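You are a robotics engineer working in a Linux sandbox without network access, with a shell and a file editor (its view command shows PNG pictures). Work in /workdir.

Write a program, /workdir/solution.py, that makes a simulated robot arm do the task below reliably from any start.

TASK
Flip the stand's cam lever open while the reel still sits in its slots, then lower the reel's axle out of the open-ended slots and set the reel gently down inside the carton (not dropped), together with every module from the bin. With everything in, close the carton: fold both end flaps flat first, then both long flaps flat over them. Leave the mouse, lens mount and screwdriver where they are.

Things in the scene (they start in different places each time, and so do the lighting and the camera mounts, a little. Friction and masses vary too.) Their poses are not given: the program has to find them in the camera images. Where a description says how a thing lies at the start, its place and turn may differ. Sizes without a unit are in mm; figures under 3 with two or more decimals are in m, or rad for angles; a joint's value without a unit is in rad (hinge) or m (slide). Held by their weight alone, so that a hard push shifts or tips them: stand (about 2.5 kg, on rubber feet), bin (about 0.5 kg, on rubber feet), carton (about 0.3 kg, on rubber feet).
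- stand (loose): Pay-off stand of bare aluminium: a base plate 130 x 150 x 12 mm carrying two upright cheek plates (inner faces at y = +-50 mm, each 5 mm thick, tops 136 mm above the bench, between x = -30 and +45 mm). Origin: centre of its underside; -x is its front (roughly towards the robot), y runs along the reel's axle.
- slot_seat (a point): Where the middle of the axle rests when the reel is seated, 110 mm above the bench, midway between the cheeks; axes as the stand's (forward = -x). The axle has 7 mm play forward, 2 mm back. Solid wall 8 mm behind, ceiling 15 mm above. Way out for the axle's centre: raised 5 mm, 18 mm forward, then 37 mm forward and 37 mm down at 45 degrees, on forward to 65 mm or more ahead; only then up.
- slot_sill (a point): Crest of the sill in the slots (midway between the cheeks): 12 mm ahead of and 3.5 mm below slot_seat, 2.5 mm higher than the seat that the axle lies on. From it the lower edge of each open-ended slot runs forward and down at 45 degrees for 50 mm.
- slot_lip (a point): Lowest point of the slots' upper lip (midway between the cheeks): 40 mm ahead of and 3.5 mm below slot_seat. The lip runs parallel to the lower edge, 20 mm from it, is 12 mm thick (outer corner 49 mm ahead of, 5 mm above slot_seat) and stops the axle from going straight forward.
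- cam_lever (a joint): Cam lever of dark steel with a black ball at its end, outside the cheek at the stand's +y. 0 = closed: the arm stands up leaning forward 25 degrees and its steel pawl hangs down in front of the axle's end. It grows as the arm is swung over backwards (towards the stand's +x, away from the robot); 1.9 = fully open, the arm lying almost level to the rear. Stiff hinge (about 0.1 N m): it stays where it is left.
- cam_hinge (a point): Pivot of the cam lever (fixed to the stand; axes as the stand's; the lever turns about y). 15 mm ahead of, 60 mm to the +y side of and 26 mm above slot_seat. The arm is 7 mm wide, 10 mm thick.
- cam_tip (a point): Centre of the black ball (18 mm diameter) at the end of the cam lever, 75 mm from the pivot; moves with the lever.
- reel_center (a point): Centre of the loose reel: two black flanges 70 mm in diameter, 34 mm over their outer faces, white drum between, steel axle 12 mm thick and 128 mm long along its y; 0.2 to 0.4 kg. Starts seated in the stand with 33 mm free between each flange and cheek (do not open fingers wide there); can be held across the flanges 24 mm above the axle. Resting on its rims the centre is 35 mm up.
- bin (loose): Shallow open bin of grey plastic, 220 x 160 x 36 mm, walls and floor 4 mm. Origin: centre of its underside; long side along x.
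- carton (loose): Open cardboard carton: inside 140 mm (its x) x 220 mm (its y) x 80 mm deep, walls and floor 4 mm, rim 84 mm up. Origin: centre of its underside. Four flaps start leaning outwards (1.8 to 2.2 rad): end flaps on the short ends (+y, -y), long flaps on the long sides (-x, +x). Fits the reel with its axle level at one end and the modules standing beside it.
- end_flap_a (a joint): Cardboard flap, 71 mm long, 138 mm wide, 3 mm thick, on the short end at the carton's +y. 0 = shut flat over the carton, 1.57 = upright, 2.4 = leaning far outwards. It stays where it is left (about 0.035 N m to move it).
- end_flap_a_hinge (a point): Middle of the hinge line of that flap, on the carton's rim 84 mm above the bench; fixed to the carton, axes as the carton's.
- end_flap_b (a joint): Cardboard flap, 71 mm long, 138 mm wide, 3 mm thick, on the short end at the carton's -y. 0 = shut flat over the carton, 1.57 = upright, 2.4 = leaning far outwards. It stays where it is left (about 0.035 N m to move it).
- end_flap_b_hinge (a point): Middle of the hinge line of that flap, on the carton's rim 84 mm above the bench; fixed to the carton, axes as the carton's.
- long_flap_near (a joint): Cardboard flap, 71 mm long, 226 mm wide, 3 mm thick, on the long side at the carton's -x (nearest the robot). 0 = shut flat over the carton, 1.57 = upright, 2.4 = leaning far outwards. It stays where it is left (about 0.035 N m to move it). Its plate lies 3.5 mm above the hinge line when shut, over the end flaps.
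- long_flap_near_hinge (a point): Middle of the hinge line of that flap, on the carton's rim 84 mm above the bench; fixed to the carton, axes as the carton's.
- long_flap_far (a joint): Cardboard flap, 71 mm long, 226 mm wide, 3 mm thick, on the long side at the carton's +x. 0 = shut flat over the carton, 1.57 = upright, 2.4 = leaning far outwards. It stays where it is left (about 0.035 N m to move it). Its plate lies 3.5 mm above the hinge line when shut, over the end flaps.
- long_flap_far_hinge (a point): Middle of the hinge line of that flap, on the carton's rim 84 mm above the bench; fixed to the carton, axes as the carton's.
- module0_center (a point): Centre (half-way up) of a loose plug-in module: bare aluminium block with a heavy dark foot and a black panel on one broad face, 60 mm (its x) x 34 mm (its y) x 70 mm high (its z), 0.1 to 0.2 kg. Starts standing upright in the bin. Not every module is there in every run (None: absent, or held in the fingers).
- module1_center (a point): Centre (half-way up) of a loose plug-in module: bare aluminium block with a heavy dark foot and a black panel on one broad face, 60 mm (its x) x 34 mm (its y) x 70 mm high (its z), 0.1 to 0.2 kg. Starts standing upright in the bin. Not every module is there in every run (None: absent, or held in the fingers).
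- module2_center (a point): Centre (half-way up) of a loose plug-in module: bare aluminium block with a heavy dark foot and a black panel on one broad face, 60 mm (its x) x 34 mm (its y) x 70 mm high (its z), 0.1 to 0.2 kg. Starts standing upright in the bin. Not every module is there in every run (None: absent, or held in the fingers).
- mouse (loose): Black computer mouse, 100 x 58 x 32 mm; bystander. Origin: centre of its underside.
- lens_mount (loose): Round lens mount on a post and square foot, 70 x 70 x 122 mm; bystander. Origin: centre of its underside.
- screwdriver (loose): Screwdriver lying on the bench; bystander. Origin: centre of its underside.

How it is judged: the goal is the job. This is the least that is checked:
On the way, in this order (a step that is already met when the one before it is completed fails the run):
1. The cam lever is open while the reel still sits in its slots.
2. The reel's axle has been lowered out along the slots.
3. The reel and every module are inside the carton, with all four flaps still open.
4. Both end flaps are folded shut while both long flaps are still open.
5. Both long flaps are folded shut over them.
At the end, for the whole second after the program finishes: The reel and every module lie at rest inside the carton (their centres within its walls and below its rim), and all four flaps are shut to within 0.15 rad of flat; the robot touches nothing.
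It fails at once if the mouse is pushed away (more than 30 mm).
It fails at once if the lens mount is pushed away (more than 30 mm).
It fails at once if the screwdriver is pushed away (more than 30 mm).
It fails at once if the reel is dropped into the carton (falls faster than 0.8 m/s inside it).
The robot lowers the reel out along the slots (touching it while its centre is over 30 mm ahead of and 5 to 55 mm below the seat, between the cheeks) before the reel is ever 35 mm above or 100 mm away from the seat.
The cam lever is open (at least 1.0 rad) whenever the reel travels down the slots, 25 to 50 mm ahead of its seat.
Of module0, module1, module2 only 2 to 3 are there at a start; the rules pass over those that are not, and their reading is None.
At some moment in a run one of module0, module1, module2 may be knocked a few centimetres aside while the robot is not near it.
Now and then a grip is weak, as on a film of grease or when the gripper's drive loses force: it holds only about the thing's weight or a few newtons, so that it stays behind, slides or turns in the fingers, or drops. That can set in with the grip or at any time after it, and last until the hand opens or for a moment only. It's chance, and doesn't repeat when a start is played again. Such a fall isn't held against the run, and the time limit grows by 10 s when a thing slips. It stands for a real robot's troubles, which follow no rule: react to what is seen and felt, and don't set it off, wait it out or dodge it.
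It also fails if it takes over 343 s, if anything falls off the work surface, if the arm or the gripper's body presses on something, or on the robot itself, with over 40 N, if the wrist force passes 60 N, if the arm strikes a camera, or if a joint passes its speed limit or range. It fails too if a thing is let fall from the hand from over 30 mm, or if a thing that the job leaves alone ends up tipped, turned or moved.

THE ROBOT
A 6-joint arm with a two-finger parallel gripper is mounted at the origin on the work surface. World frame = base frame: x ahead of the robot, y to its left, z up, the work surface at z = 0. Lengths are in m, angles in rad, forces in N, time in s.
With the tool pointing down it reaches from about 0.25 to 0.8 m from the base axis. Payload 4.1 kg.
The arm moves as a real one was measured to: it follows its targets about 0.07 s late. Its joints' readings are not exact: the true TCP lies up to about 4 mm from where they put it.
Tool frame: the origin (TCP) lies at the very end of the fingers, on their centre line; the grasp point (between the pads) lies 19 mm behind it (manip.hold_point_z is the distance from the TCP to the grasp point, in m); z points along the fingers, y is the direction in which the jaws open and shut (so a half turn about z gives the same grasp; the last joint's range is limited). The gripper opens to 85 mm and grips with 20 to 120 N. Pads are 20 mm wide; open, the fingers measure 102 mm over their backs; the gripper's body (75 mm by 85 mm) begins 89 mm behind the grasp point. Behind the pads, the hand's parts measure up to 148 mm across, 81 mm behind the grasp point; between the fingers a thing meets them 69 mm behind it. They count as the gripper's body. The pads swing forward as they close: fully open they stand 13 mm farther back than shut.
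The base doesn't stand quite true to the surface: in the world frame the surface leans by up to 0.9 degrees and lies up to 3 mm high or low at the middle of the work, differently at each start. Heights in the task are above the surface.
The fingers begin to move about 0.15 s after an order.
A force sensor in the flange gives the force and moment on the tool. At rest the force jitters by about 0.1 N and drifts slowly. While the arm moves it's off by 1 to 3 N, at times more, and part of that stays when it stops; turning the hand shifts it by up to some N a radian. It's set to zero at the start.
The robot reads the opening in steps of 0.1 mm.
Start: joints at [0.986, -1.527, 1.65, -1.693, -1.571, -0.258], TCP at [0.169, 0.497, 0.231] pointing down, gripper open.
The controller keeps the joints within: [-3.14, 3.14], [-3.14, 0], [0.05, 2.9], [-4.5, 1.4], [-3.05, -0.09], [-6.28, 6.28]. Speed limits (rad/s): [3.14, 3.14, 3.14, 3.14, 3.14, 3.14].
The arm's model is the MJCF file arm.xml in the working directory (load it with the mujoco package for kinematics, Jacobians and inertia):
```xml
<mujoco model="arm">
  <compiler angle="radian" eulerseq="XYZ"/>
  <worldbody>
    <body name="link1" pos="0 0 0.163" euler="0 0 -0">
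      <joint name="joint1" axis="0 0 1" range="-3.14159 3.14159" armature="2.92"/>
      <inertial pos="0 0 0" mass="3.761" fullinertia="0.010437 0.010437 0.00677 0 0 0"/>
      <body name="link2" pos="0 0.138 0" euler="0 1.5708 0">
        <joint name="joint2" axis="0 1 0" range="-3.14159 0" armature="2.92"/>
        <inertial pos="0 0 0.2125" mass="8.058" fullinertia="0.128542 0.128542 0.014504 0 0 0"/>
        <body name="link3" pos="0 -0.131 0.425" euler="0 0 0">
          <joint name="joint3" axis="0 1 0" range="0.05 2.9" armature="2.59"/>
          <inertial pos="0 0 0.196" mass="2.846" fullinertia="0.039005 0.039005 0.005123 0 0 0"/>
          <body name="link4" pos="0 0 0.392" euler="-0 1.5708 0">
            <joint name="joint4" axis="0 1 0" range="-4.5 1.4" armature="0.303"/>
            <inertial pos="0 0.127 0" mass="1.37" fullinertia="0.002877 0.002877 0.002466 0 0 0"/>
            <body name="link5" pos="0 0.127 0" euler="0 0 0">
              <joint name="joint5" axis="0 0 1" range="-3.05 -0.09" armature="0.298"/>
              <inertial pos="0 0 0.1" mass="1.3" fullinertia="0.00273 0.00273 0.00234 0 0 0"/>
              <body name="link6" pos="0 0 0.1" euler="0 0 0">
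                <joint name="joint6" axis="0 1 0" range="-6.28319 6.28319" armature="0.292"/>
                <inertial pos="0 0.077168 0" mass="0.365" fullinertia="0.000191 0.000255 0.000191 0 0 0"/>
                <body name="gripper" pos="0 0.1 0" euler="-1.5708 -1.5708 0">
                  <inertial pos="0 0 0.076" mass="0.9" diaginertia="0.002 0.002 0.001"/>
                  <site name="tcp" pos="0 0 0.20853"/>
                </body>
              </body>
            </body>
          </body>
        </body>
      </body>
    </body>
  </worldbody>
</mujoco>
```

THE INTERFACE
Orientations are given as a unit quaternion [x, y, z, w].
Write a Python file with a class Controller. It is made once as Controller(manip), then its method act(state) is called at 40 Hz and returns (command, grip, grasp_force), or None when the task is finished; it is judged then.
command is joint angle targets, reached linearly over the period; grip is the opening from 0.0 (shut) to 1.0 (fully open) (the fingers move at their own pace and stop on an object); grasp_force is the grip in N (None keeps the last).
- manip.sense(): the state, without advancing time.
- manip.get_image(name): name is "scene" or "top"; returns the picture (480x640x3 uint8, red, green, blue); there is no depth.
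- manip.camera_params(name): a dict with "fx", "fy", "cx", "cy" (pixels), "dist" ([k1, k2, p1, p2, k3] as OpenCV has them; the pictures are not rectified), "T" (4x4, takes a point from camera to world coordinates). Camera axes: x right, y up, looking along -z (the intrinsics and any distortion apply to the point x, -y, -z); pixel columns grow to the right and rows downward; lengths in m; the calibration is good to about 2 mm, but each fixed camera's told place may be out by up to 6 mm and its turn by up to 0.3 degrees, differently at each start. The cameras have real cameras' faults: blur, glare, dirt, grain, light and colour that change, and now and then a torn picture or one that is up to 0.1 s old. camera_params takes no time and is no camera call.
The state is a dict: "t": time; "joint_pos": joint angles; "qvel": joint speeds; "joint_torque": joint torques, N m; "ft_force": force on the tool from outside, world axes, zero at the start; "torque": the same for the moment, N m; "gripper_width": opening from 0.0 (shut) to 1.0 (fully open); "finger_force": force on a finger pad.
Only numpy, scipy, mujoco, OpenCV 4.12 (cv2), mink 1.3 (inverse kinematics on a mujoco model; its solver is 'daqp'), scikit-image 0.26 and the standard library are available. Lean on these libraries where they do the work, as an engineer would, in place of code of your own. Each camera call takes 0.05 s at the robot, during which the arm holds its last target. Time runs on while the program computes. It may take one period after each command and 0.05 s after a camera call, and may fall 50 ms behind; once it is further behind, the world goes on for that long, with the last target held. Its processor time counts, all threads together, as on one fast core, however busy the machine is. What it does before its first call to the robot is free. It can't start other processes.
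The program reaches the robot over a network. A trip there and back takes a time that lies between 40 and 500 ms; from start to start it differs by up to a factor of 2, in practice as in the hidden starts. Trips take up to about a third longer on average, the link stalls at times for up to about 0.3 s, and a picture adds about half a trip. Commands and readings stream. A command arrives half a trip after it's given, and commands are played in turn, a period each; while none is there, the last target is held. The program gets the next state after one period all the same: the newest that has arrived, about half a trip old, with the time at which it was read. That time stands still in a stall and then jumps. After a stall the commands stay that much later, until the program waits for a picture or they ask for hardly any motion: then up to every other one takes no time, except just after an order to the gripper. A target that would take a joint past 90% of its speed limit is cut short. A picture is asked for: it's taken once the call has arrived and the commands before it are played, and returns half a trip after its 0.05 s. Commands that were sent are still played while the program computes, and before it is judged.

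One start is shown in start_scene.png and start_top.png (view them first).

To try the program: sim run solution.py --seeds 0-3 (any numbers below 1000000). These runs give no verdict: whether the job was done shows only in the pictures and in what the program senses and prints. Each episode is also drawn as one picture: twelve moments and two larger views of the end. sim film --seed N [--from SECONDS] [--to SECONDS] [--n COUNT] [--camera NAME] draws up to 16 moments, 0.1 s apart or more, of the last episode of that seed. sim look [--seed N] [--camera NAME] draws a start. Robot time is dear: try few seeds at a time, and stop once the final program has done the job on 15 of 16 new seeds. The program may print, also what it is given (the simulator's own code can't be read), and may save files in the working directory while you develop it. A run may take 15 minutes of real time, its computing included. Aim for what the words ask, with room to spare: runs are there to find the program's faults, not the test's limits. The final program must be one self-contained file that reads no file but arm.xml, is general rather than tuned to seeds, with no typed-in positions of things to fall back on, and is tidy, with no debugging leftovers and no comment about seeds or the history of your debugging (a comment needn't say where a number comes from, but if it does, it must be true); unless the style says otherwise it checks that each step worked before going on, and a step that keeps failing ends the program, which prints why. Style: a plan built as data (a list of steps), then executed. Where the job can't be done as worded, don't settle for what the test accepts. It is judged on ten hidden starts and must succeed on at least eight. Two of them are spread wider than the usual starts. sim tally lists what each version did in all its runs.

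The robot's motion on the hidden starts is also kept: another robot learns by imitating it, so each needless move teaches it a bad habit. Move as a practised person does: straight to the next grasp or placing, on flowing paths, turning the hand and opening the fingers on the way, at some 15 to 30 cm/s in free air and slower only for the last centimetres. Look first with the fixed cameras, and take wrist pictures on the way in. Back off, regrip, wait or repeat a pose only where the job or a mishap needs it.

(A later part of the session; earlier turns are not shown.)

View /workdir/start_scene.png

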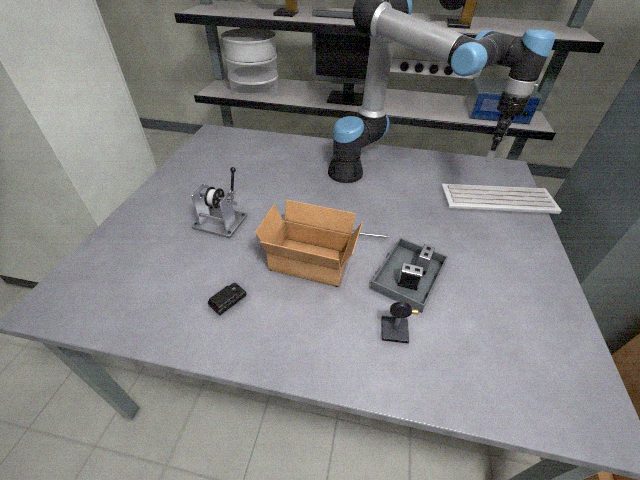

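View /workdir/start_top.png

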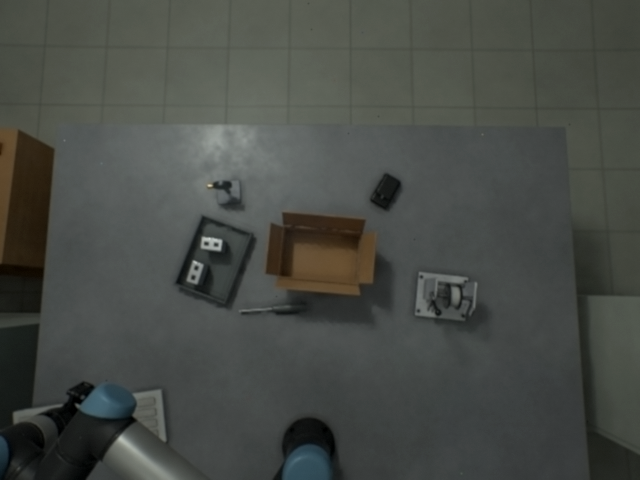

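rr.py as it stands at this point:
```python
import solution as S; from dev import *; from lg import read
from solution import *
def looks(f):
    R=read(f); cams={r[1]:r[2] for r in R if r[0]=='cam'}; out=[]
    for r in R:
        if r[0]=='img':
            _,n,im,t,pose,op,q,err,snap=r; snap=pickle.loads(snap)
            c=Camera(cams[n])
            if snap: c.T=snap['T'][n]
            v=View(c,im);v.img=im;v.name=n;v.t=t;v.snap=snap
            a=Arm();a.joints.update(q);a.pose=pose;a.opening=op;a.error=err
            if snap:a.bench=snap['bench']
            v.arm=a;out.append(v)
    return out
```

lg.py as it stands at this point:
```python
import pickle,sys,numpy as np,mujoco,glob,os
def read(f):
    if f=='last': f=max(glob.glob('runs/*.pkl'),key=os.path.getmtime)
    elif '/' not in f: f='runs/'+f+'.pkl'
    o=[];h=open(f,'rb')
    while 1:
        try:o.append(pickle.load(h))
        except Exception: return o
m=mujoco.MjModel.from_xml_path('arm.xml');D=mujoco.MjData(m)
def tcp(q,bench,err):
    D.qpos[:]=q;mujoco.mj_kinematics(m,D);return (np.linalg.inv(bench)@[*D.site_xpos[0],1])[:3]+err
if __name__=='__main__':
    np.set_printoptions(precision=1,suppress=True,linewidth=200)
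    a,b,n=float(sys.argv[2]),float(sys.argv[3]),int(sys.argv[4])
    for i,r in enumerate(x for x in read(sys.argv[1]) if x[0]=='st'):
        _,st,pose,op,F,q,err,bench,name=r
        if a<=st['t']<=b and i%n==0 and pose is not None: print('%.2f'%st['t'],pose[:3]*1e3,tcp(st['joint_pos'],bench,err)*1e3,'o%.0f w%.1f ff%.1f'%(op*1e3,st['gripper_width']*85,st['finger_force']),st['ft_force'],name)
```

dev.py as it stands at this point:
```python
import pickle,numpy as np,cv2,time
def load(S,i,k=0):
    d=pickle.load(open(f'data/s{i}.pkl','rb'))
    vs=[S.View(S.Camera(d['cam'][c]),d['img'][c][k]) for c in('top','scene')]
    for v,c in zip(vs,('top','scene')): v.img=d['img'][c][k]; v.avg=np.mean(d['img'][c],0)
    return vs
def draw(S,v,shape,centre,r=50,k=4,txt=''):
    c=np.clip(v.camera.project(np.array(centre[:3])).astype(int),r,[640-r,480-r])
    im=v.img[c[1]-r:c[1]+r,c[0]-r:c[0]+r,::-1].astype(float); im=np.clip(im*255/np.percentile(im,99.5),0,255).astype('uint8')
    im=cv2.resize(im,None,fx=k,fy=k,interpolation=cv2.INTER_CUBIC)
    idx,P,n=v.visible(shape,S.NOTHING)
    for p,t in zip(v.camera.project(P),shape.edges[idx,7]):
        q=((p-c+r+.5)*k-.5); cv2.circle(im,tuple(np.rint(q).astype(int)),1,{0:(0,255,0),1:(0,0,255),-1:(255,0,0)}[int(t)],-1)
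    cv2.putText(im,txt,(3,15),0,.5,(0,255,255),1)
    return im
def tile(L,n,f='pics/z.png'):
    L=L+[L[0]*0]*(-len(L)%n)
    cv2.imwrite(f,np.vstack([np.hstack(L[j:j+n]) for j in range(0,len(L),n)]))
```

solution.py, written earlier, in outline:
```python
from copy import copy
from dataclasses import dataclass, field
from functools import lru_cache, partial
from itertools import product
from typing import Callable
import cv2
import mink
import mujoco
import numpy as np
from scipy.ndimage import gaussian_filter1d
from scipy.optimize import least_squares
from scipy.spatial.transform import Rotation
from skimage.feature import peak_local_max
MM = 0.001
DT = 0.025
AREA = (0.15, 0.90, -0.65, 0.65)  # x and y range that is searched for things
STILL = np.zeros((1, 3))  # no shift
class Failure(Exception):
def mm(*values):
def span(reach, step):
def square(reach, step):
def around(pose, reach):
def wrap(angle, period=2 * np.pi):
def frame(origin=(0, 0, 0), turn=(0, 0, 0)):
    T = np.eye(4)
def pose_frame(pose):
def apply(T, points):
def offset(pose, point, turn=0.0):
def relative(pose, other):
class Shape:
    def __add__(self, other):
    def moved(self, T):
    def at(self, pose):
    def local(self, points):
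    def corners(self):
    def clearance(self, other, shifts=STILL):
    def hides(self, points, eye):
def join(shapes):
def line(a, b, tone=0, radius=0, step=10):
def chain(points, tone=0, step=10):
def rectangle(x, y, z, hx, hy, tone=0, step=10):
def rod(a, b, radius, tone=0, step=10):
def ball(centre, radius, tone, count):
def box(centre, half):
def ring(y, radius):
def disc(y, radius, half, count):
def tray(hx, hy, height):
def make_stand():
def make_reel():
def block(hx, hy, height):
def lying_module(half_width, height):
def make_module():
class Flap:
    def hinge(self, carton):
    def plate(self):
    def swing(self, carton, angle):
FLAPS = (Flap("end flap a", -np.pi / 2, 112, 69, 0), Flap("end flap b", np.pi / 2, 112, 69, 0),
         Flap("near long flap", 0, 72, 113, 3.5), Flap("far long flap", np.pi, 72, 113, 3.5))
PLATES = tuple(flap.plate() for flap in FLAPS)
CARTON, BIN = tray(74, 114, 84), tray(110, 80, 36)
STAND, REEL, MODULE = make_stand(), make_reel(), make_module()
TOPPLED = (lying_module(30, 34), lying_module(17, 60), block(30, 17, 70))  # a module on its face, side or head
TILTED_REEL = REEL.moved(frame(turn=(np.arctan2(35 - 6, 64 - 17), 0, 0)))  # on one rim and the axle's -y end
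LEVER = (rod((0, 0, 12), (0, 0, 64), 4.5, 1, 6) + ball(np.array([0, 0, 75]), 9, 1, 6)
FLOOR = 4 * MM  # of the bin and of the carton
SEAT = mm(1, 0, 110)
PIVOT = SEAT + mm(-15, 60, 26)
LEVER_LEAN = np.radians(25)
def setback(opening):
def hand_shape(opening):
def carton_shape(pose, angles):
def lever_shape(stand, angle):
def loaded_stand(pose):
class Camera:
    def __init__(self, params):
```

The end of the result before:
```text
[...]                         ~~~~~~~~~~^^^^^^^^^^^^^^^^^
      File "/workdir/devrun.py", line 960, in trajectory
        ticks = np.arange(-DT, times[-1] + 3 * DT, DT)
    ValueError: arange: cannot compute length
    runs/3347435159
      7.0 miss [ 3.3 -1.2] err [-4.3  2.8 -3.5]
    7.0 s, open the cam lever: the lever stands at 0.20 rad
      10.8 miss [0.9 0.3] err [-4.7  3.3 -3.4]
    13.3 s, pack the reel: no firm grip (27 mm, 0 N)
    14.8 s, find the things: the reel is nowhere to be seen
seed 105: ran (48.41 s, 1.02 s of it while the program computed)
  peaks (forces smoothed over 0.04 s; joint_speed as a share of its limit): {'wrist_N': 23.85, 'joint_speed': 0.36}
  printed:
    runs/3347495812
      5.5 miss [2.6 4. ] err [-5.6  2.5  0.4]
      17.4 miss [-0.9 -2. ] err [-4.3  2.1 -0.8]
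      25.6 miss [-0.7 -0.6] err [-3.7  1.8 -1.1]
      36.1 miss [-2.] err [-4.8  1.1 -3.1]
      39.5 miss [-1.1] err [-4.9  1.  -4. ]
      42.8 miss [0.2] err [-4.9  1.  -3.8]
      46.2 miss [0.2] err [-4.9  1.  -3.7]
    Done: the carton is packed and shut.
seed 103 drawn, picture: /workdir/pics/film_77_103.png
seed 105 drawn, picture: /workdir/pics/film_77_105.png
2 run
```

```bash
cd /workdir && export OMP_NUM_THREADS=1 OPENBLAS_NUM_THREADS=1 && cat > t31.py <<'E'
from rr import *
import sys
np.set_printoptions(precision=1,suppress=True,linewidth=250);u=[1e3,1e3,1e3,57.3]
A=looks(sys.argv[1]);s=A[2].snap
for v in A[2:]:print(v.name,v.t,v.snap['stand']*u,v.snap['lever'],v.snap['reel']*u)
for a,n in zip(A[:2],('top','scene')): a.camera.T=s['T'][n]
tile([draw(S,v,loaded_stand(s['stand']),s['stand']+[0,0,.1,0],r=45,k=7) for v in A[:4]],2)
E
python t31.py 3347435159; python lg.py 3347435159 4 7 4
```

View /workdir/pics/z.png

```text
top 6.9667 [ 443.8 -388.4    0.    -2.6] 0.0 [ 444.8 -388.5  110.    -2.6]
scene 6.9667 [ 443.8 -388.4    0.    -2.6] 0.0 [ 444.8 -388.5  110.    -2.6]
top 10.85 [ 439.1 -387.     0.    -1.2] 0.2 [ 440.1 -388.5  110.    -1.2]
scene 10.85 [ 439.1 -387.     0.    -1.2] 0.2 [ 440.1 -388.5  110.    -1.2]
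top 14.85 [ 433.2 -382.9    0.     0.2] 1.6 [ 434.2 -382.9  110.     0.2]
scene 14.85 [ 433.2 -382.9    0.     0.2] 1.6 [ 434.2 -382.9  110.     0.2]
4.04 [ 343.2 -225.4  234.9] [ 327.9 -163.2  234.5] o4 w4.0 ff0.0 [-2.  -2.  -1.7] open_lever/look_at_reel/follow
4.14 [ 349.7 -251.7  235.1] [ 334.4 -189.6  234.7] o4 w4.0 ff0.0 [-0.5 -2.6  0.9] open_lever/look_at_reel/follow
4.24 [ 356.2 -278.   235.2] [ 340.9 -215.9  234.9] o4 w4.0 ff0.0 [-0.9 -1.2 -0.2] open_lever/look_at_reel/follow
4.34 [ 362.1 -301.9  235.2] [ 347.4 -242.2  235.1] o4 w4.0 ff0.0 [-2.2 -2.4 -0. ] open_lever/look_at_reel/follow
4.43 [ 365.9 -317.5  231. ] [ 353.3 -266.3  235.2] o4 w4.0 ff0.0 [-1.3 -2.9  0.6] open_lever/look_at_reel/follow
4.54 [ 367.6 -324.2  219.1] [ 360.1 -293.7  235.3] o4 w4.0 ff0.0 [-2.  -2.7 -0.6] open_lever/look_at_reel/follow
4.65 [ 367.8 -324.9  204.2] [ 365.  -313.9  232.6] o4 w4.0 ff0.0 [-1.7 -2.4  1. ] open_lever/look_at_reel/follow
4.74 [ 368.8 -325.   191. ] [ 367.1 -322.6  223.8] o4 w4.0 ff0.0 [-1.1 -3.   1. ] open_lever/look_at_reel/follow
4.83 [ 376.  -325.3  186.4] [ 367.7 -324.9  212. ] o4 w4.0 ff0.0 [-1.5 -2.2  0.5] open_lever/look_at_reel/follow
4.95 [ 385.9 -325.7  187.1] [ 368.3 -324.9  194.3] o4 w4.0 ff0.0 [-3.6 -1.9 -1.7] open_lever/look_at_reel/follow
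5.04 [ 395.9 -326.2  188.1] [ 372.8 -325.   187.3] o4 w4.0 ff0.0 [-2.8 -2.3 -0.5] open_lever/look_at_reel/follow
5.13 [ 405.8 -326.6  189.1] [ 381.4 -325.5  186.6] o4 w4.0 ff0.0 [-2.6 -2.  -0.7] open_lever/look_at_reel/follow
5.23 [ 415.7 -327.1  190.1] [ 391.4 -326.   187.6] o4 w4.0 ff0.0 [-2.2 -1.4 -0.4] open_lever/look_at_reel/follow
5.34 [ 425.7 -327.5  191.1] [ 402.2 -326.5  188.8] o4 w4.0 ff0.0 [-2.4 -1.7  0.8] open_lever/look_at_reel/follow
5.44 [ 435.6 -328.   190.3] [ 412.1 -326.9  189.8] o4 w4.0 ff0.0 [-1.7 -1.2  0.3] open_lever/look_at_reel/follow
5.55 [ 445.  -328.4  187.1] [ 422.9 -327.4  190.8] o4 w4.0 ff0.0 [-1.2 -1.7 -0. ] open_lever/look_at_reel/follow
5.63 [ 453.7 -328.8  182.3] [ 431.3 -327.9  190.9] o4 w4.0 ff0.0 [-2.2 -2.1  0. ] open_lever/look_at_reel/follow
5.73 [ 461.5 -329.1  176. ] [ 440.9 -328.3  188.7] o4 w4.0 ff0.0 [-2.  -0.8  0.2] open_lever/look_at_reel/follow
5.85 [ 468.  -329.4  168.4] [ 451.4 -328.7  183.7] o4 w4.0 ff0.0 [-2.6 -1.4  0.3] open_lever/look_at_reel/follow
5.94 [ 472.9 -329.7  160.1] [ 458.8 -329.1  178.4] o4 w4.0 ff0.0 [-2.3 -0.8  0.6] open_lever/look_at_reel/follow
6.05 [ 475.  -329.8  156.2] [ 466.3 -329.4  170.6] o4 w4.0 ff0.0 [-2.  -1.9  0.7] open_lever/look_at_reel/follow
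6.14 [ 475.2 -329.8  162.1] [ 471.3 -329.6  163.1] o4 w4.0 ff0.0 [-1.4 -1.6  0.5] open_lever/look_at_reel/follow
6.24 [ 474.4 -331.3  172.9] [ 474.2 -329.6  157.2] o4 w4.0 ff0.0 [-1.9 -1.8 -0.5] open_lever/look_at_reel/follow
6.34 [ 470.1 -339.6  176.4] [ 475.  -329.5  157.9] o58 w4.0 ff0.0 [-1.4 -1.6 -2.2] open_lever/look_at_reel/follow
6.42 [ 463.3 -352.7  175.6] [ 474.9 -329.8  165.3] o58 w4.0 ff0.0 [-1.5 -1.2 -0.9] open_lever/look_at_reel/follow
6.54 [ 456.4 -366.   174.6] [ 472.9 -334.7  175.4] o58 w4.0 ff0.0 [-1.2 -0.3  0.6] open_lever/look_at_reel/follow
6.65 [ 449.7 -379.   173.7] [ 466.6 -346.8  176.2] o58 w12.4 ff0.0 [-1.2 -1.4  0.1] open_lever/look_at_reel/follow
6.74 [ 445.6 -387.   173.1] [ 460.2 -358.9  175.2] o58 w26.1 ff0.0 [-1.9 -2.5  0.8] open_lever/look_at_reel/follow
6.84 [ 444.8 -388.4  173. ] [ 453.2 -372.2  174.2] o58 w41.0 ff0.0 [-2.6 -2.1  0.7] open_lever/look_at_reel/follow
6.94 [ 444.8 -388.5  173. ] [ 447.4 -383.4  173.3] o58 w55.9 ff0.0 [-1.9 -2.5 -0.9] open_lever/look_at_reel/look/wait
```

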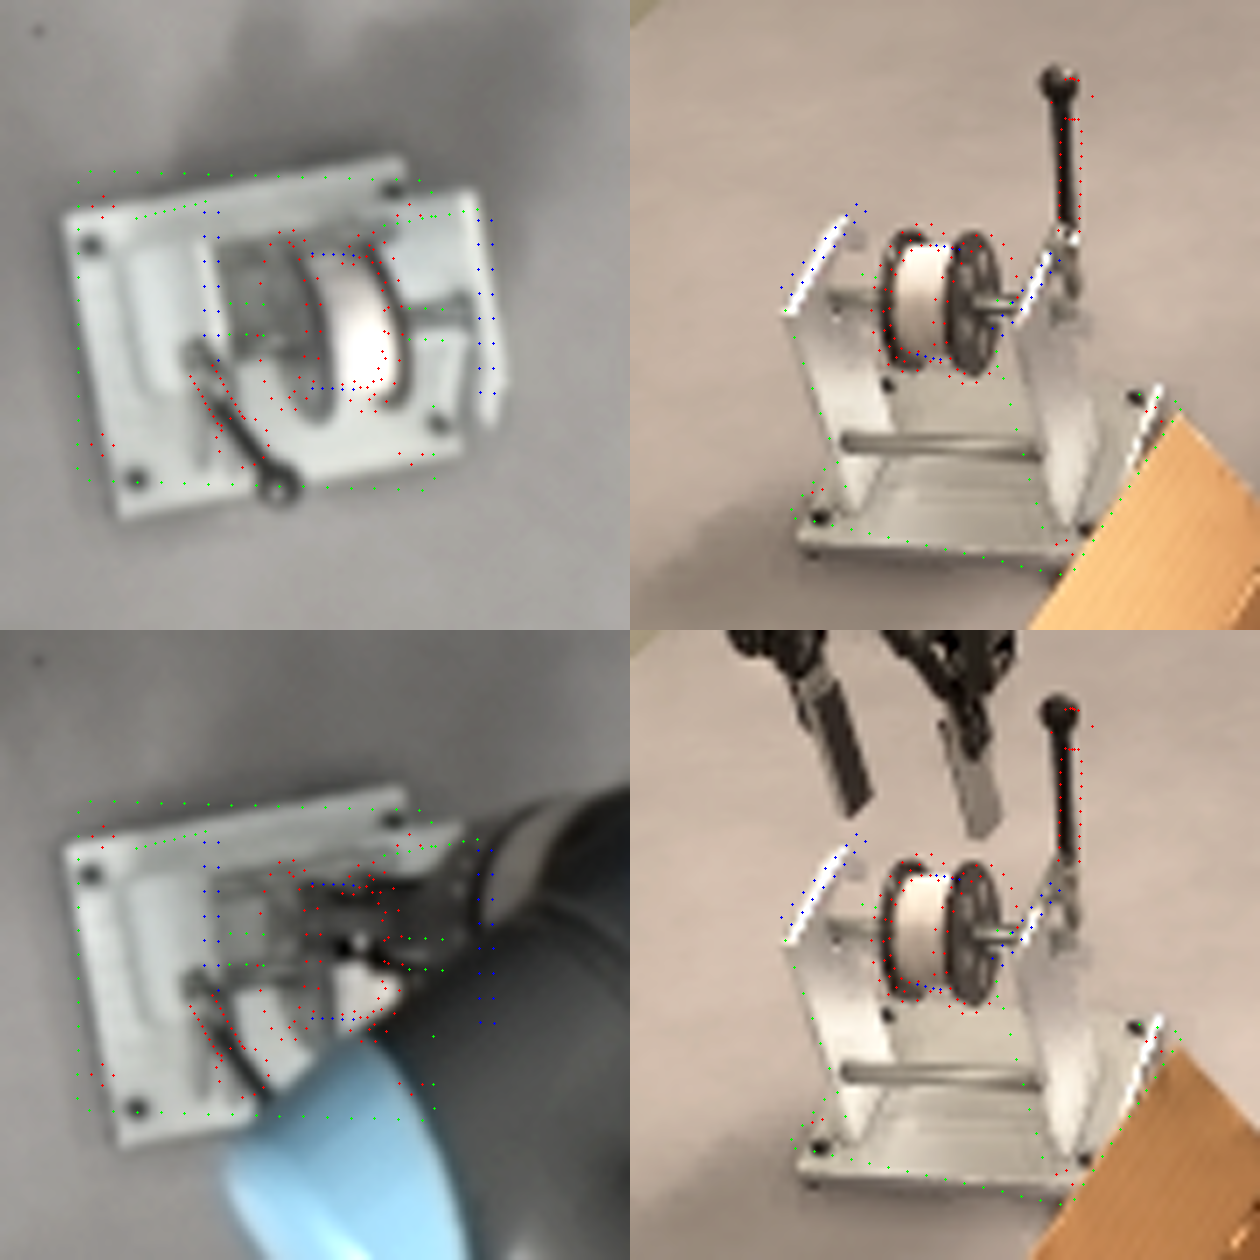

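```bash
cd /workdir && export OMP_NUM_THREADS=1 OPENBLAS_NUM_THREADS=1 && cat > grab2.py <<'E'
import pickle,time
class Controller:
    def __init__(s,m): s.m=m
    def act(s,st):
        m=s.m
        d={'cam':{c:m.camera_params(c) for c in('scene','top')},'img':{c:[m.get_image(c)] for c in('top','scene')},'st':st}
        pickle.dump(d,open('data/g_%d.pkl'%time.time_ns(),'wb'))
E
sim run grab2.py --seeds 200-231 | tail -1
python - <<'E'
import glob,os,pickle
from lg import read
k=24
for f in sorted(glob.glob('data/g_*.pkl')): os.rename(f,f'data/s{k}.pkl');k+=1
for f in ['3347435159','3347495812','2793584958','2793061323','1436418411','1139585660','1139524703','1403120577','834116270','833347166','833032284','834346048','980921040','963567397']:
    R=read(f);d={'cam':{r[1]:r[2] for r in R if r[0]=='cam'},'img':{r[1]:[r[2]] for r in [r for r in R if r[0]=='img'][:2]},'st':[r for r in R if r[0]=='st'][0][1]}
    pickle.dump(d,open(f'data/s{k}.pkl','wb'));print(k,f);k+=1
E
cat > t32.py <<'E'
import solution as S; from dev import *; from solution import *
import glob,sys
np.set_printoptions(precision=2,suppress=True,linewidth=200)
u=np.array([1e3,1e3,1e3,57.3])
def one(i):
    vs=load(S,i);t=time.process_time()
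    try:w=S.World(vs)
    except Failure as e: return f'{i} FAIL {e}'
    t=time.process_time()-t
    cs=carton_shape(w.carton,w.flaps)
    p,sc=locate(vs,loaded_stand,w.stand,.012,.4,cs)
    return f"{i} {t:.2f} n{len(w.modules)} {np.round(w.stand*u)} stand {np.array([evidence([v],loaded_stand(w.stand),cs)[0] for v in vs])} best {sc:.2f} {np.round((p-w.stand)*u)} carton {np.array([evidence([v],cs)[0] for v in vs])} mods {np.array([evidence(vs,m.shape,w.solids(m))[0] for m in w.modules])}"
if __name__=='__main__':
    from multiprocessing import Pool
    for l in Pool(4).map(one,range(len(glob.glob('data/s*.pkl')))):print(l)
E
nproc; python t32.py
```

```text
32 run
56 3347435159
57 3347495812
58 2793584958
59 2793061323
60 1436418411
61 1139585660
62 1139524703
63 1403120577
64 834116270
65 833347166
66 833032284
67 834346048
68 980921040
69 963567397
1
0 1.62 n3 [ 588. -224.    0.   11.] stand [0.58 0.6 ] best 0.60 [-0. -0.  0.  0.] carton [0.52 0.7 ] mods [0.71 0.7  0.7 ]
1 2.13 n3 [574. 246.   0. -13.] stand [0.5  0.62] best 0.57 [-0.  0.  0. -0.] carton [0.43 0.72] mods [0.68 0.67 0.63]
2 1.41 n2 [553. 291.   0. -11.] stand [0.49 0.4 ] best 0.45 [ 0. -0.  0. -0.] carton [0.5  0.72] mods [0.67 0.62]
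3 1.27 n2 [ 521. -393.    0.    2.] stand [0.54 0.53] best 0.55 [ 0.  0.  0. -0.] carton [0.49 0.68] mods [0.7  0.45]
4 2.24 n3 [480. 432.   0. -12.] stand [0.51 0.56] best 0.55 [ 0. -0.  0.  0.] carton [0.52 0.76] mods [0.73 0.71 0.68]
5 2.34 n3 [ 430. -263.    0.   -6.] stand [0.56 0.52] best 0.55 [ 0. -0.  0. -0.] carton [0.52 0.71] mods [0.72 0.71 0.67]
6 1.65 n2 [ 575. -332.    0.   -7.] stand [0.57 0.57] best 0.59 [-0.  0.  0. -0.] carton [0.57 0.66] mods [0.71 0.62]
7 1.28 n3 [580. 214.   0.  -4.] stand [0.49 0.6 ] best 0.56 [-0. -0.  0.  0.] carton [0.54 0.64] mods [0.73 0.7  0.7 ]
8 1.30 n2 [484. 246.   0.   6.] stand [0.57 0.53] best 0.56 [ 0.  0.  0. -0.] carton [0.55 0.74] mods [0.61 0.61]
9 1.90 n2 [ 403. -374.    0.    6.] stand [0.59 0.45] best 0.53 [-0.  0.  0. -0.] carton [0.51 0.75] mods [0.72 0.67]
10 2.10 n2 [433. 217.   0. -13.] stand [0.48 0.51] best 0.51 [-0.  0.  0.  0.] carton [0.47 0.73] mods [0.68 0.55]
11 1.51 n2 [539. 299.   0. -10.] stand [0.51 0.62] best 0.58 [ 0. -0.  0.  0.] carton [0.5  0.71] mods [0.71 0.58]
12 1.41 n3 [ 599. -324.    0.   -9.] stand [0.47 0.53] best 0.51 [ 0. -0.  0. -0.] carton [0.62 0.69] mods [0.74 0.74 0.71]
13 2.15 n3 [ 479. -419.    0.   -6.] stand [0.58 0.52] best 0.57 [ 0. -0.  0.  0.] carton [0.46 0.72] mods [0.72 0.69 0.5 ]
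14 2.23 n2 [495. 258.   0. -12.] stand [0.63 0.5 ] best 0.57 [ 0. -0.  0. -0.] carton [0.53 0.69] mods [0.67 0.48]
15 2.00 n3 [ 507. -291.    0.    9.] stand [0.51 0.48] best 0.51 [ 0. -0.  0.  0.] carton [0.54 0.65] mods [0.69 0.69 0.52]
16 1.45 n2 [ 553. -421.    0.   -4.] stand [0.52 0.58] best 0.56 [-0. -0.  0. -0.] carton [0.52 0.72] mods [0.68 0.62]
17 1.43 n3 [395. 244.   0.  -3.] stand [0.51 0.55] best 0.54 [-0.  0.  0. -0.] carton [0.55 0.76] mods [0.69 0.66 0.58]
18 1.44 n2 [ 635. -206.    0.  -11.] stand [0.49 0.64] best 0.58 [0. 0. 0. 0.] carton [0.54 0.73] mods [0.75 0.67]
19 2.03 n2 [ 538. -399.    0.  -11.] stand [0.52 0.61] best 0.57 [-0.  0.  0.  0.] carton [0.54 0.75] mods [0.64 0.62]
20 1.32 n2 [ 511. -371.    0.    0.] stand [0.52 0.61] best 0.58 [ 0. -0.  0.  0.] carton [0.48 0.75] mods [0.74 0.69]
21 1.28 n2 [606. 341.   0. -12.] stand [0.53 0.36] best 0.45 [-0.  0.  0.  0.] carton [0.58 0.47] mods [0.47 0.44]
22 2.12 n3 [ 485. -273.    0.    4.] stand [0.55 0.51] best 0.55 [-0. -0.  0. -0.] carton [0.6  0.69] mods [0.69 0.7  0.53]
23 2.09 n3 [529. 286.   0. -11.] stand [0.59 0.46] best 0.53 [-0. -0.  0.  0.] carton [0.57 0.72] mods [0.72 0.7  0.58]
24 2.12 n3 [609. 196.   0.  -8.] stand [0.5  0.47] best 0.49 [ 0. -0.  0. -0.] carton [0.59 0.64] mods [0.59 0.62 0.55]
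25 1.53 n3 [433. 329.   0.   4.] stand [0.57 0.45] best 0.52 [ 0. -0.  0.  0.] carton [0.43 0.61] mods [0.68 0.68 0.57]
26 1.49 n3 [616. 308.   0.  -9.] stand [0.57 0.67] best 0.64 [-0.  0.  0.  0.] carton [0.58 0.73] mods [0.75 0.7  0.64]
27 2.17 n2 [451. 328.   0.   1.] stand [0.52 0.53] best 0.54 [-0.  0.  0. -0.] carton [0.54 0.74] mods [0.71 0.67]
28 1.53 n2 [485. 249.   0.  -8.] stand [0.54 0.47] best 0.51 [-0.  0.  0.  0.] carton [0.61 0.68] mods [0.71 0.54]
29 1.39 n2 [583. 250.   0.  -9.] stand [0.51 0.53] best 0.54 [-0.  0.  0. -0.] carton [0.55 0.72] mods [0.7  0.72]
30 1.37 n3 [621. 265.   0.  -5.] stand [0.55 0.63] best 0.61 [-0.  0.  0.  0.] carton [0.53 0.66] mods [0.71 0.69 0.69]
31 1.43 n3 [531. 434.   0.   1.] stand [0.51 0.55] best 0.54 [ 0.  0.  0. -0.] carton [0.49 0.73] mods [0.71 0.71 0.69]
32 1.89 n3 [584. 337.   0.   1.] stand [0.45 0.6 ] best 0.54 [ 0. -0.  0.  0.] carton [0.58 0.78] mods [0.73 0.72 0.69]
33 2.15 n2 [ 475. -355.    0.    3.] stand [0.54 0.53] best 0.55 [0. 0. 0. 0.] carton [0.55 0.64] mods [0.7  0.46]
34 1.44 n3 [ 473. -238.    0.  -13.] stand [0.5  0.46] best 0.49 [-0.  0.  0.  0.] carton [0.57 0.61] mods [0.72 0.7  0.5 ]
35 2.09 n2 [461. 278.   0.   3.] stand [0.38 0.59] best 0.49 [-0. -0.  0.  0.] carton [0.49 0.77] mods [0.72 0.64]
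36 2.27 n3 [ 516. -362.    0.  -15.] stand [0.1  0.16] best 0.33 [ 3. -2.  0. 22.] carton [0.52 0.73] mods [0.73 0.69 0.51]
37 2.30 n3 [ 545. -264.    0.   -3.] stand [0.53 0.51] best 0.54 [ 0. -0.  0.  0.] carton [0.59 0.66] mods [0.68 0.67 0.46]
38 1.47 n2 [521. 213.   0.  11.] stand [0.5  0.58] best 0.55 [ 0. -0.  0.  0.] carton [0.62 0.67] mods [0.64 0.58]
39 1.36 n2 [571. 280.   0.   8.] stand [0.47 0.57] best 0.53 [-0. -0.  0. -0.] carton [0.55 0.59] mods [0.68 0.65]
40 1.58 n2 [480. 224.   0.   2.] stand [0.52 0.46] best 0.50 [-0. -0.  0. -0.] carton [0.6  0.76] mods [0.68 0.54]
41 1.36 n3 [468. 234.   0.   3.] stand [0.51 0.54] best 0.53 [-0. -0.  0.  0.] carton [0.52 0.78] mods [0.69 0.65 0.65]
42 1.36 n3 [ 586. -227.    0.   12.] stand [0.56 0.42] best 0.50 [ 0.  0.  0. -0.] carton [0.54 0.6 ] mods [0.71 0.7  0.66]
43 1.97 n3 [482. 351.   0.   3.] stand [0.45 0.44] best 0.46 [ 0.  0.  0. -0.] carton [0.49 0.74] mods [0.62 0.58 0.49]
44 1.94 n2 [ 581. -335.    0.   10.] stand [0.54 0.5 ] best 0.53 [ 0. -0.  0.  0.] carton [0.68 0.73] mods [0.7  0.69]
45 1.51 n3 [426. 191.   0.   3.] stand [0.55 0.52] best 0.55 [-0. -0.  0. -0.] carton [0.51 0.78] mods [0.71 0.72 0.65]
46 2.12 n2 [ 643. -274.    0.    9.] stand [0.53 0.57] best 0.57 [-0.  0.  0. -0.] carton [0.61 0.65] mods [0.69 0.68]
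47 2.59 n2 [ 617. -308.    0.   -5.] stand [0.52 0.63] best 0.59 [-0. -0.  0.  0.] carton [0.58 0.73] mods [0.68 0.66]
48 1.95 n3 [ 466. -352.    0.  -10.] stand [0.58 0.55] best 0.58 [ 0. -0.  0. -0.] carton [0.52 0.63] mods [0.71 0.7  0.59]
49 1.83 n2 [547. 272.   0.  -8.] stand [0.57 0.51] best 0.55 [ 0. -0.  0.  0.] carton [0.42 0.64] mods [0.63 0.41]
50 2.16 n2 [406. 297.   0.   8.] stand [0.54 0.53] best 0.54 [ 0. -0.  0.  0.] carton [0.59 0.67] mods [0.69 0.6 ]
51 1.81 n2 [ 630. -288.    0.   -3.] stand [0.53 0.56] best 0.56 [-0.  0.  0. -0.] carton [0.56 0.67] mods [0.72 0.56]
52 2.24 n2 [459. 312.   0.  -6.] stand [0.56 0.58] best 0.58 [-0.  0.  0. -0.] carton [0.06 0.09] mods [0.69 0.54]
53 1.93 n3 [579. 230.   0.  -5.] stand [0.51 0.59] best 0.57 [-0. -0.  0.  0.] carton [0.43 0.72] mods [0.66 0.65 0.61]
54 2.20 n3 [ 592. -365.    0.   12.] stand [0.49 0.49] best 0.50 [-0.  0.  0.  0.] carton [0.64 0.69] mods [0.75 0.71 0.55]
55 1.49 n3 [ 461. -258.    0.   -3.] stand [0.52 0.49] best 0.52 [ 0. -0.  0.  0.] carton [0.53 0.57] mods [0.69 0.66 0.57]
56 1.73 n3 [ 444. -388.    0.   -3.] stand [0.22 0.31] best 0.58 [-3. -3.  0. 12.] carton [0.57 0.66] mods [0.71 0.68 0.58]
57 2.23 n2 [551. 279.   0.  -2.] stand [0.13 0.51] best 0.39 [14. -1.  0.  1.] carton [0.53 0.66] mods [0.66 0.46]
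58 1.80 n2 [606. 341.   0. -12.] stand [0.53 0.36] best 0.45 [-0.  0.  0. -0.] carton [0.58 0.47] mods [0.46 0.44]
59 1.96 n3 [ 485. -273.    0.    4.] stand [0.54 0.51] best 0.54 [ 0.  0.  0. -0.] carton [0.59 0.69] mods [0.69 0.7  0.54]
60 1.75 n3 [ 479. -419.    0.   -6.] stand [0.58 0.52] best 0.56 [ 0. -0.  0.  0.] carton [0.47 0.71] mods [0.72 0.69 0.5 ]
61 1.86 n2 [ 553. -421.    0.   -4.] stand [0.52 0.58] best 0.56 [ 0. -0.  0.  0.] carton [0.51 0.72] mods [0.68 0.62]
62 2.21 n2 [495. 258.   0. -12.] stand [0.62 0.49] best 0.57 [ 0. -0.  0. -0.] carton [0.53 0.69] mods [0.67 0.49]
63 1.56 n2 [539. 299.   0. -10.] stand [0.51 0.63] best 0.58 [-0.  0.  0.  0.] carton [0.49 0.71] mods [0.71 0.58]
64 1.64 n2 [433. 217.   0. -13.] stand [0.48 0.51] best 0.51 [0. 0. 0. 0.] carton [0.46 0.73] mods [0.69 0.67]
65 2.28 n3 [ 507. -291.    0.    9.] stand [0.51 0.48] best 0.50 [-0.  0.  0.  0.] carton [0.53 0.64] mods [0.7  0.69 0.52]
66 1.69 n3 [ 599. -324.    0.   -8.] stand [0.47 0.53] best 0.51 [-0. -0.  0. -0.] carton [0.62 0.68] mods [0.74 0.74 0.71]
67 1.93 n3 [580. 214.   0.  -4.] stand [0.49 0.6 ] best 0.56 [0. 0. 0. 0.] carton [0.53 0.65] mods [0.73 0.69 0.7 ]
68 1.55 n2 [ 635. -206.    0.  -11.] stand [0.49 0.64] best 0.57 [0. 0. 0. 0.] carton [0.54 0.74] mods [0.75 0.67]
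69 1.32 n3 [395. 244.   0.  -3.] stand [0.51 0.55] best 0.54 [-0.  0.  0. -0.] carton [0.55 0.76] mods [0.69 0.66 0.58]
```

```bash
cd /workdir && export OMP_NUM_THREADS=1 OPENBLAS_NUM_THREADS=1 && cat > t33.py <<'E'
import solution as S; from dev import *; from solution import *
np.set_printoptions(precision=1,suppress=True,linewidth=200)
u=np.array([1e3,1e3,1e3,57.3]);os_=S.search
def sp(views,make,pose,*a,**k):
    r=os_(views,make,pose,*a,**k);print('  ',pose*u,'->',r[0]*u,round(r[1],2));return r
S.search=sp
for i in (36,56,57):
    print(i);print([p*u for p in S.find_stand(load(S,i))])
vs=load(S,52);print([p*u for p in S.find_carton(vs)])
cv2.imwrite('pics/z.png',np.vstack([np.hstack([v.img[:,:,::-1] for v in load(S,i)]) for i in (52,57)]))
E
python t33.py
```

View /workdir/pics/z.png

```text
36
   [ 510.  -370.     0.   -22.9] -> [ 513. -361.    0.  -35.] 0.11
   [ 510.  -370.     0.   -22.9] -> [ 516.  -361.     0.   -10.9] 0.19
   [662.  318.    0.   68.8] -> [671.  306.    0.   80.8] 0.08
   [662.  318.    0.   68.8] -> [671.  330.    0.   80.8] 0.11
   [562.  278.    0.   68.8] -> [556.  281.    0.   80.8] 0.11
   [562.  278.    0.   68.8] -> [550.  290.    0.   60.7] 0.07
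   [662.  282.    0.   40.1] -> [656.  270.    0.   28.1] 0.08
   [662.  282.    0.   40.1] -> [674.  279.    0.   36.1] 0.11
   [522.  254.    0.   11.5] -> [525.  266.    0.   15.5] 0.23
   [522.  254.    0.   11.5] -> [534.  266.    0.    3.4] 0.07
   [ 513. -361.    0.  -35.] -> [ 513.  -358.5    0.   -37.8] 0.12
   [ 516.  -361.     0.   -10.9] -> [ 513.5 -363.5    0.    -8. ] 0.24
[array([ 513.4, -359.4,    0. ,  -36. ]), array([ 515.1, -362.7,    0. ,   -3.4])]
56
   [598.  186.    0.   34.4] -> [610.  195.    0.   30.4] 0.09
   [598.  186.    0.   34.4] -> [610.  183.    0.   46.4] 0.07
   [642.  210.    0.   68.8] -> [639.  204.    0.   72.8] 0.18
   [642.  210.    0.   68.8] -> [645.  216.    0.   56.7] 0.14
   [ 482. -382.    0.    0.] -> [ 479. -376.    0.    0.] 0.08
   [ 482. -382.    0.    0.] -> [ 470. -385.    0.    8.] 0.12
   [ 454.  -394.     0.   -22.9] -> [ 442.  -382.     0.   -10.9] 0.18
   [ 454.  -394.     0.   -22.9] -> [ 445.  -394.     0.   -10.9] 0.25
   [702.  134.    0.   34.4] -> [696.  131.    0.   34.4] 0.08
   [702.  134.    0.   34.4] -> [696.  137.    0.   46.4] 0.06
   [ 442.  -382.     0.   -10.9] -> [ 442. -382.    0.   -8.] 0.19
   [ 445.  -394.     0.   -10.9] -> [ 445. -394.    0.   -8.] 0.28
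[array([ 443.5, -382.3,    0. ,   -9.4]), array([ 444. , -395.5,    0. ,   -2.5])]
57
   [538.  278.    0.   -5.7] -> [550.  284.    0.    2.3] 0.17
   [538.  278.    0.   -5.7] -> [547.  275.    0.   -1.7] 0.49
   [590.  274.    0.    5.7] -> [578.  286.    0.    1.7] 0.26
   [590.  274.    0.    5.7] -> [578.  274.    0.   -2.3] 0.17
   [606.  306.    0.   34.4] -> [600.  300.    0.   46.4] 0.15
   [606.  306.    0.   34.4] -> [615.  297.    0.   30.4] 0.06
   [ 746.  -202.     0.    51.6] -> [ 746.  -199.     0.    63.6] 0.1
   [ 746.  -202.     0.    51.6] -> [ 746.  -190.     0.    63.6] 0.1
   [526.  254.    0.  -51.6] -> [535.  266.    0.  -63.6] 0.13
   [526.  254.    0.  -51.6] -> [529.  242.    0.  -63.6] 0.07
   [550.  284.    0.    2.3] -> [552.5 284.    0.    2.3] 0.19
   [547.  275.    0.   -1.7] -> [547.  275.    0.   -1.7] 0.5
[array([552.2, 284.8,   0. ,   0.8]), array([545.2, 276.4,   0. ,  -2.8])]
   [638.  34.   0.  48.] -> [662.   58.    0.   50.9] 0.06
   [662.   58.    0.   50.9] -> [662.   60.5   0.   52.6] 0.07
   [662.   58.    0.   50.9] -> [664.5  48.    0.   52.6] 0.06
[array([659. ,  62.6,   0. ,  53.2]), array([663.9,  46.4,   0. ,  52.8])]
```

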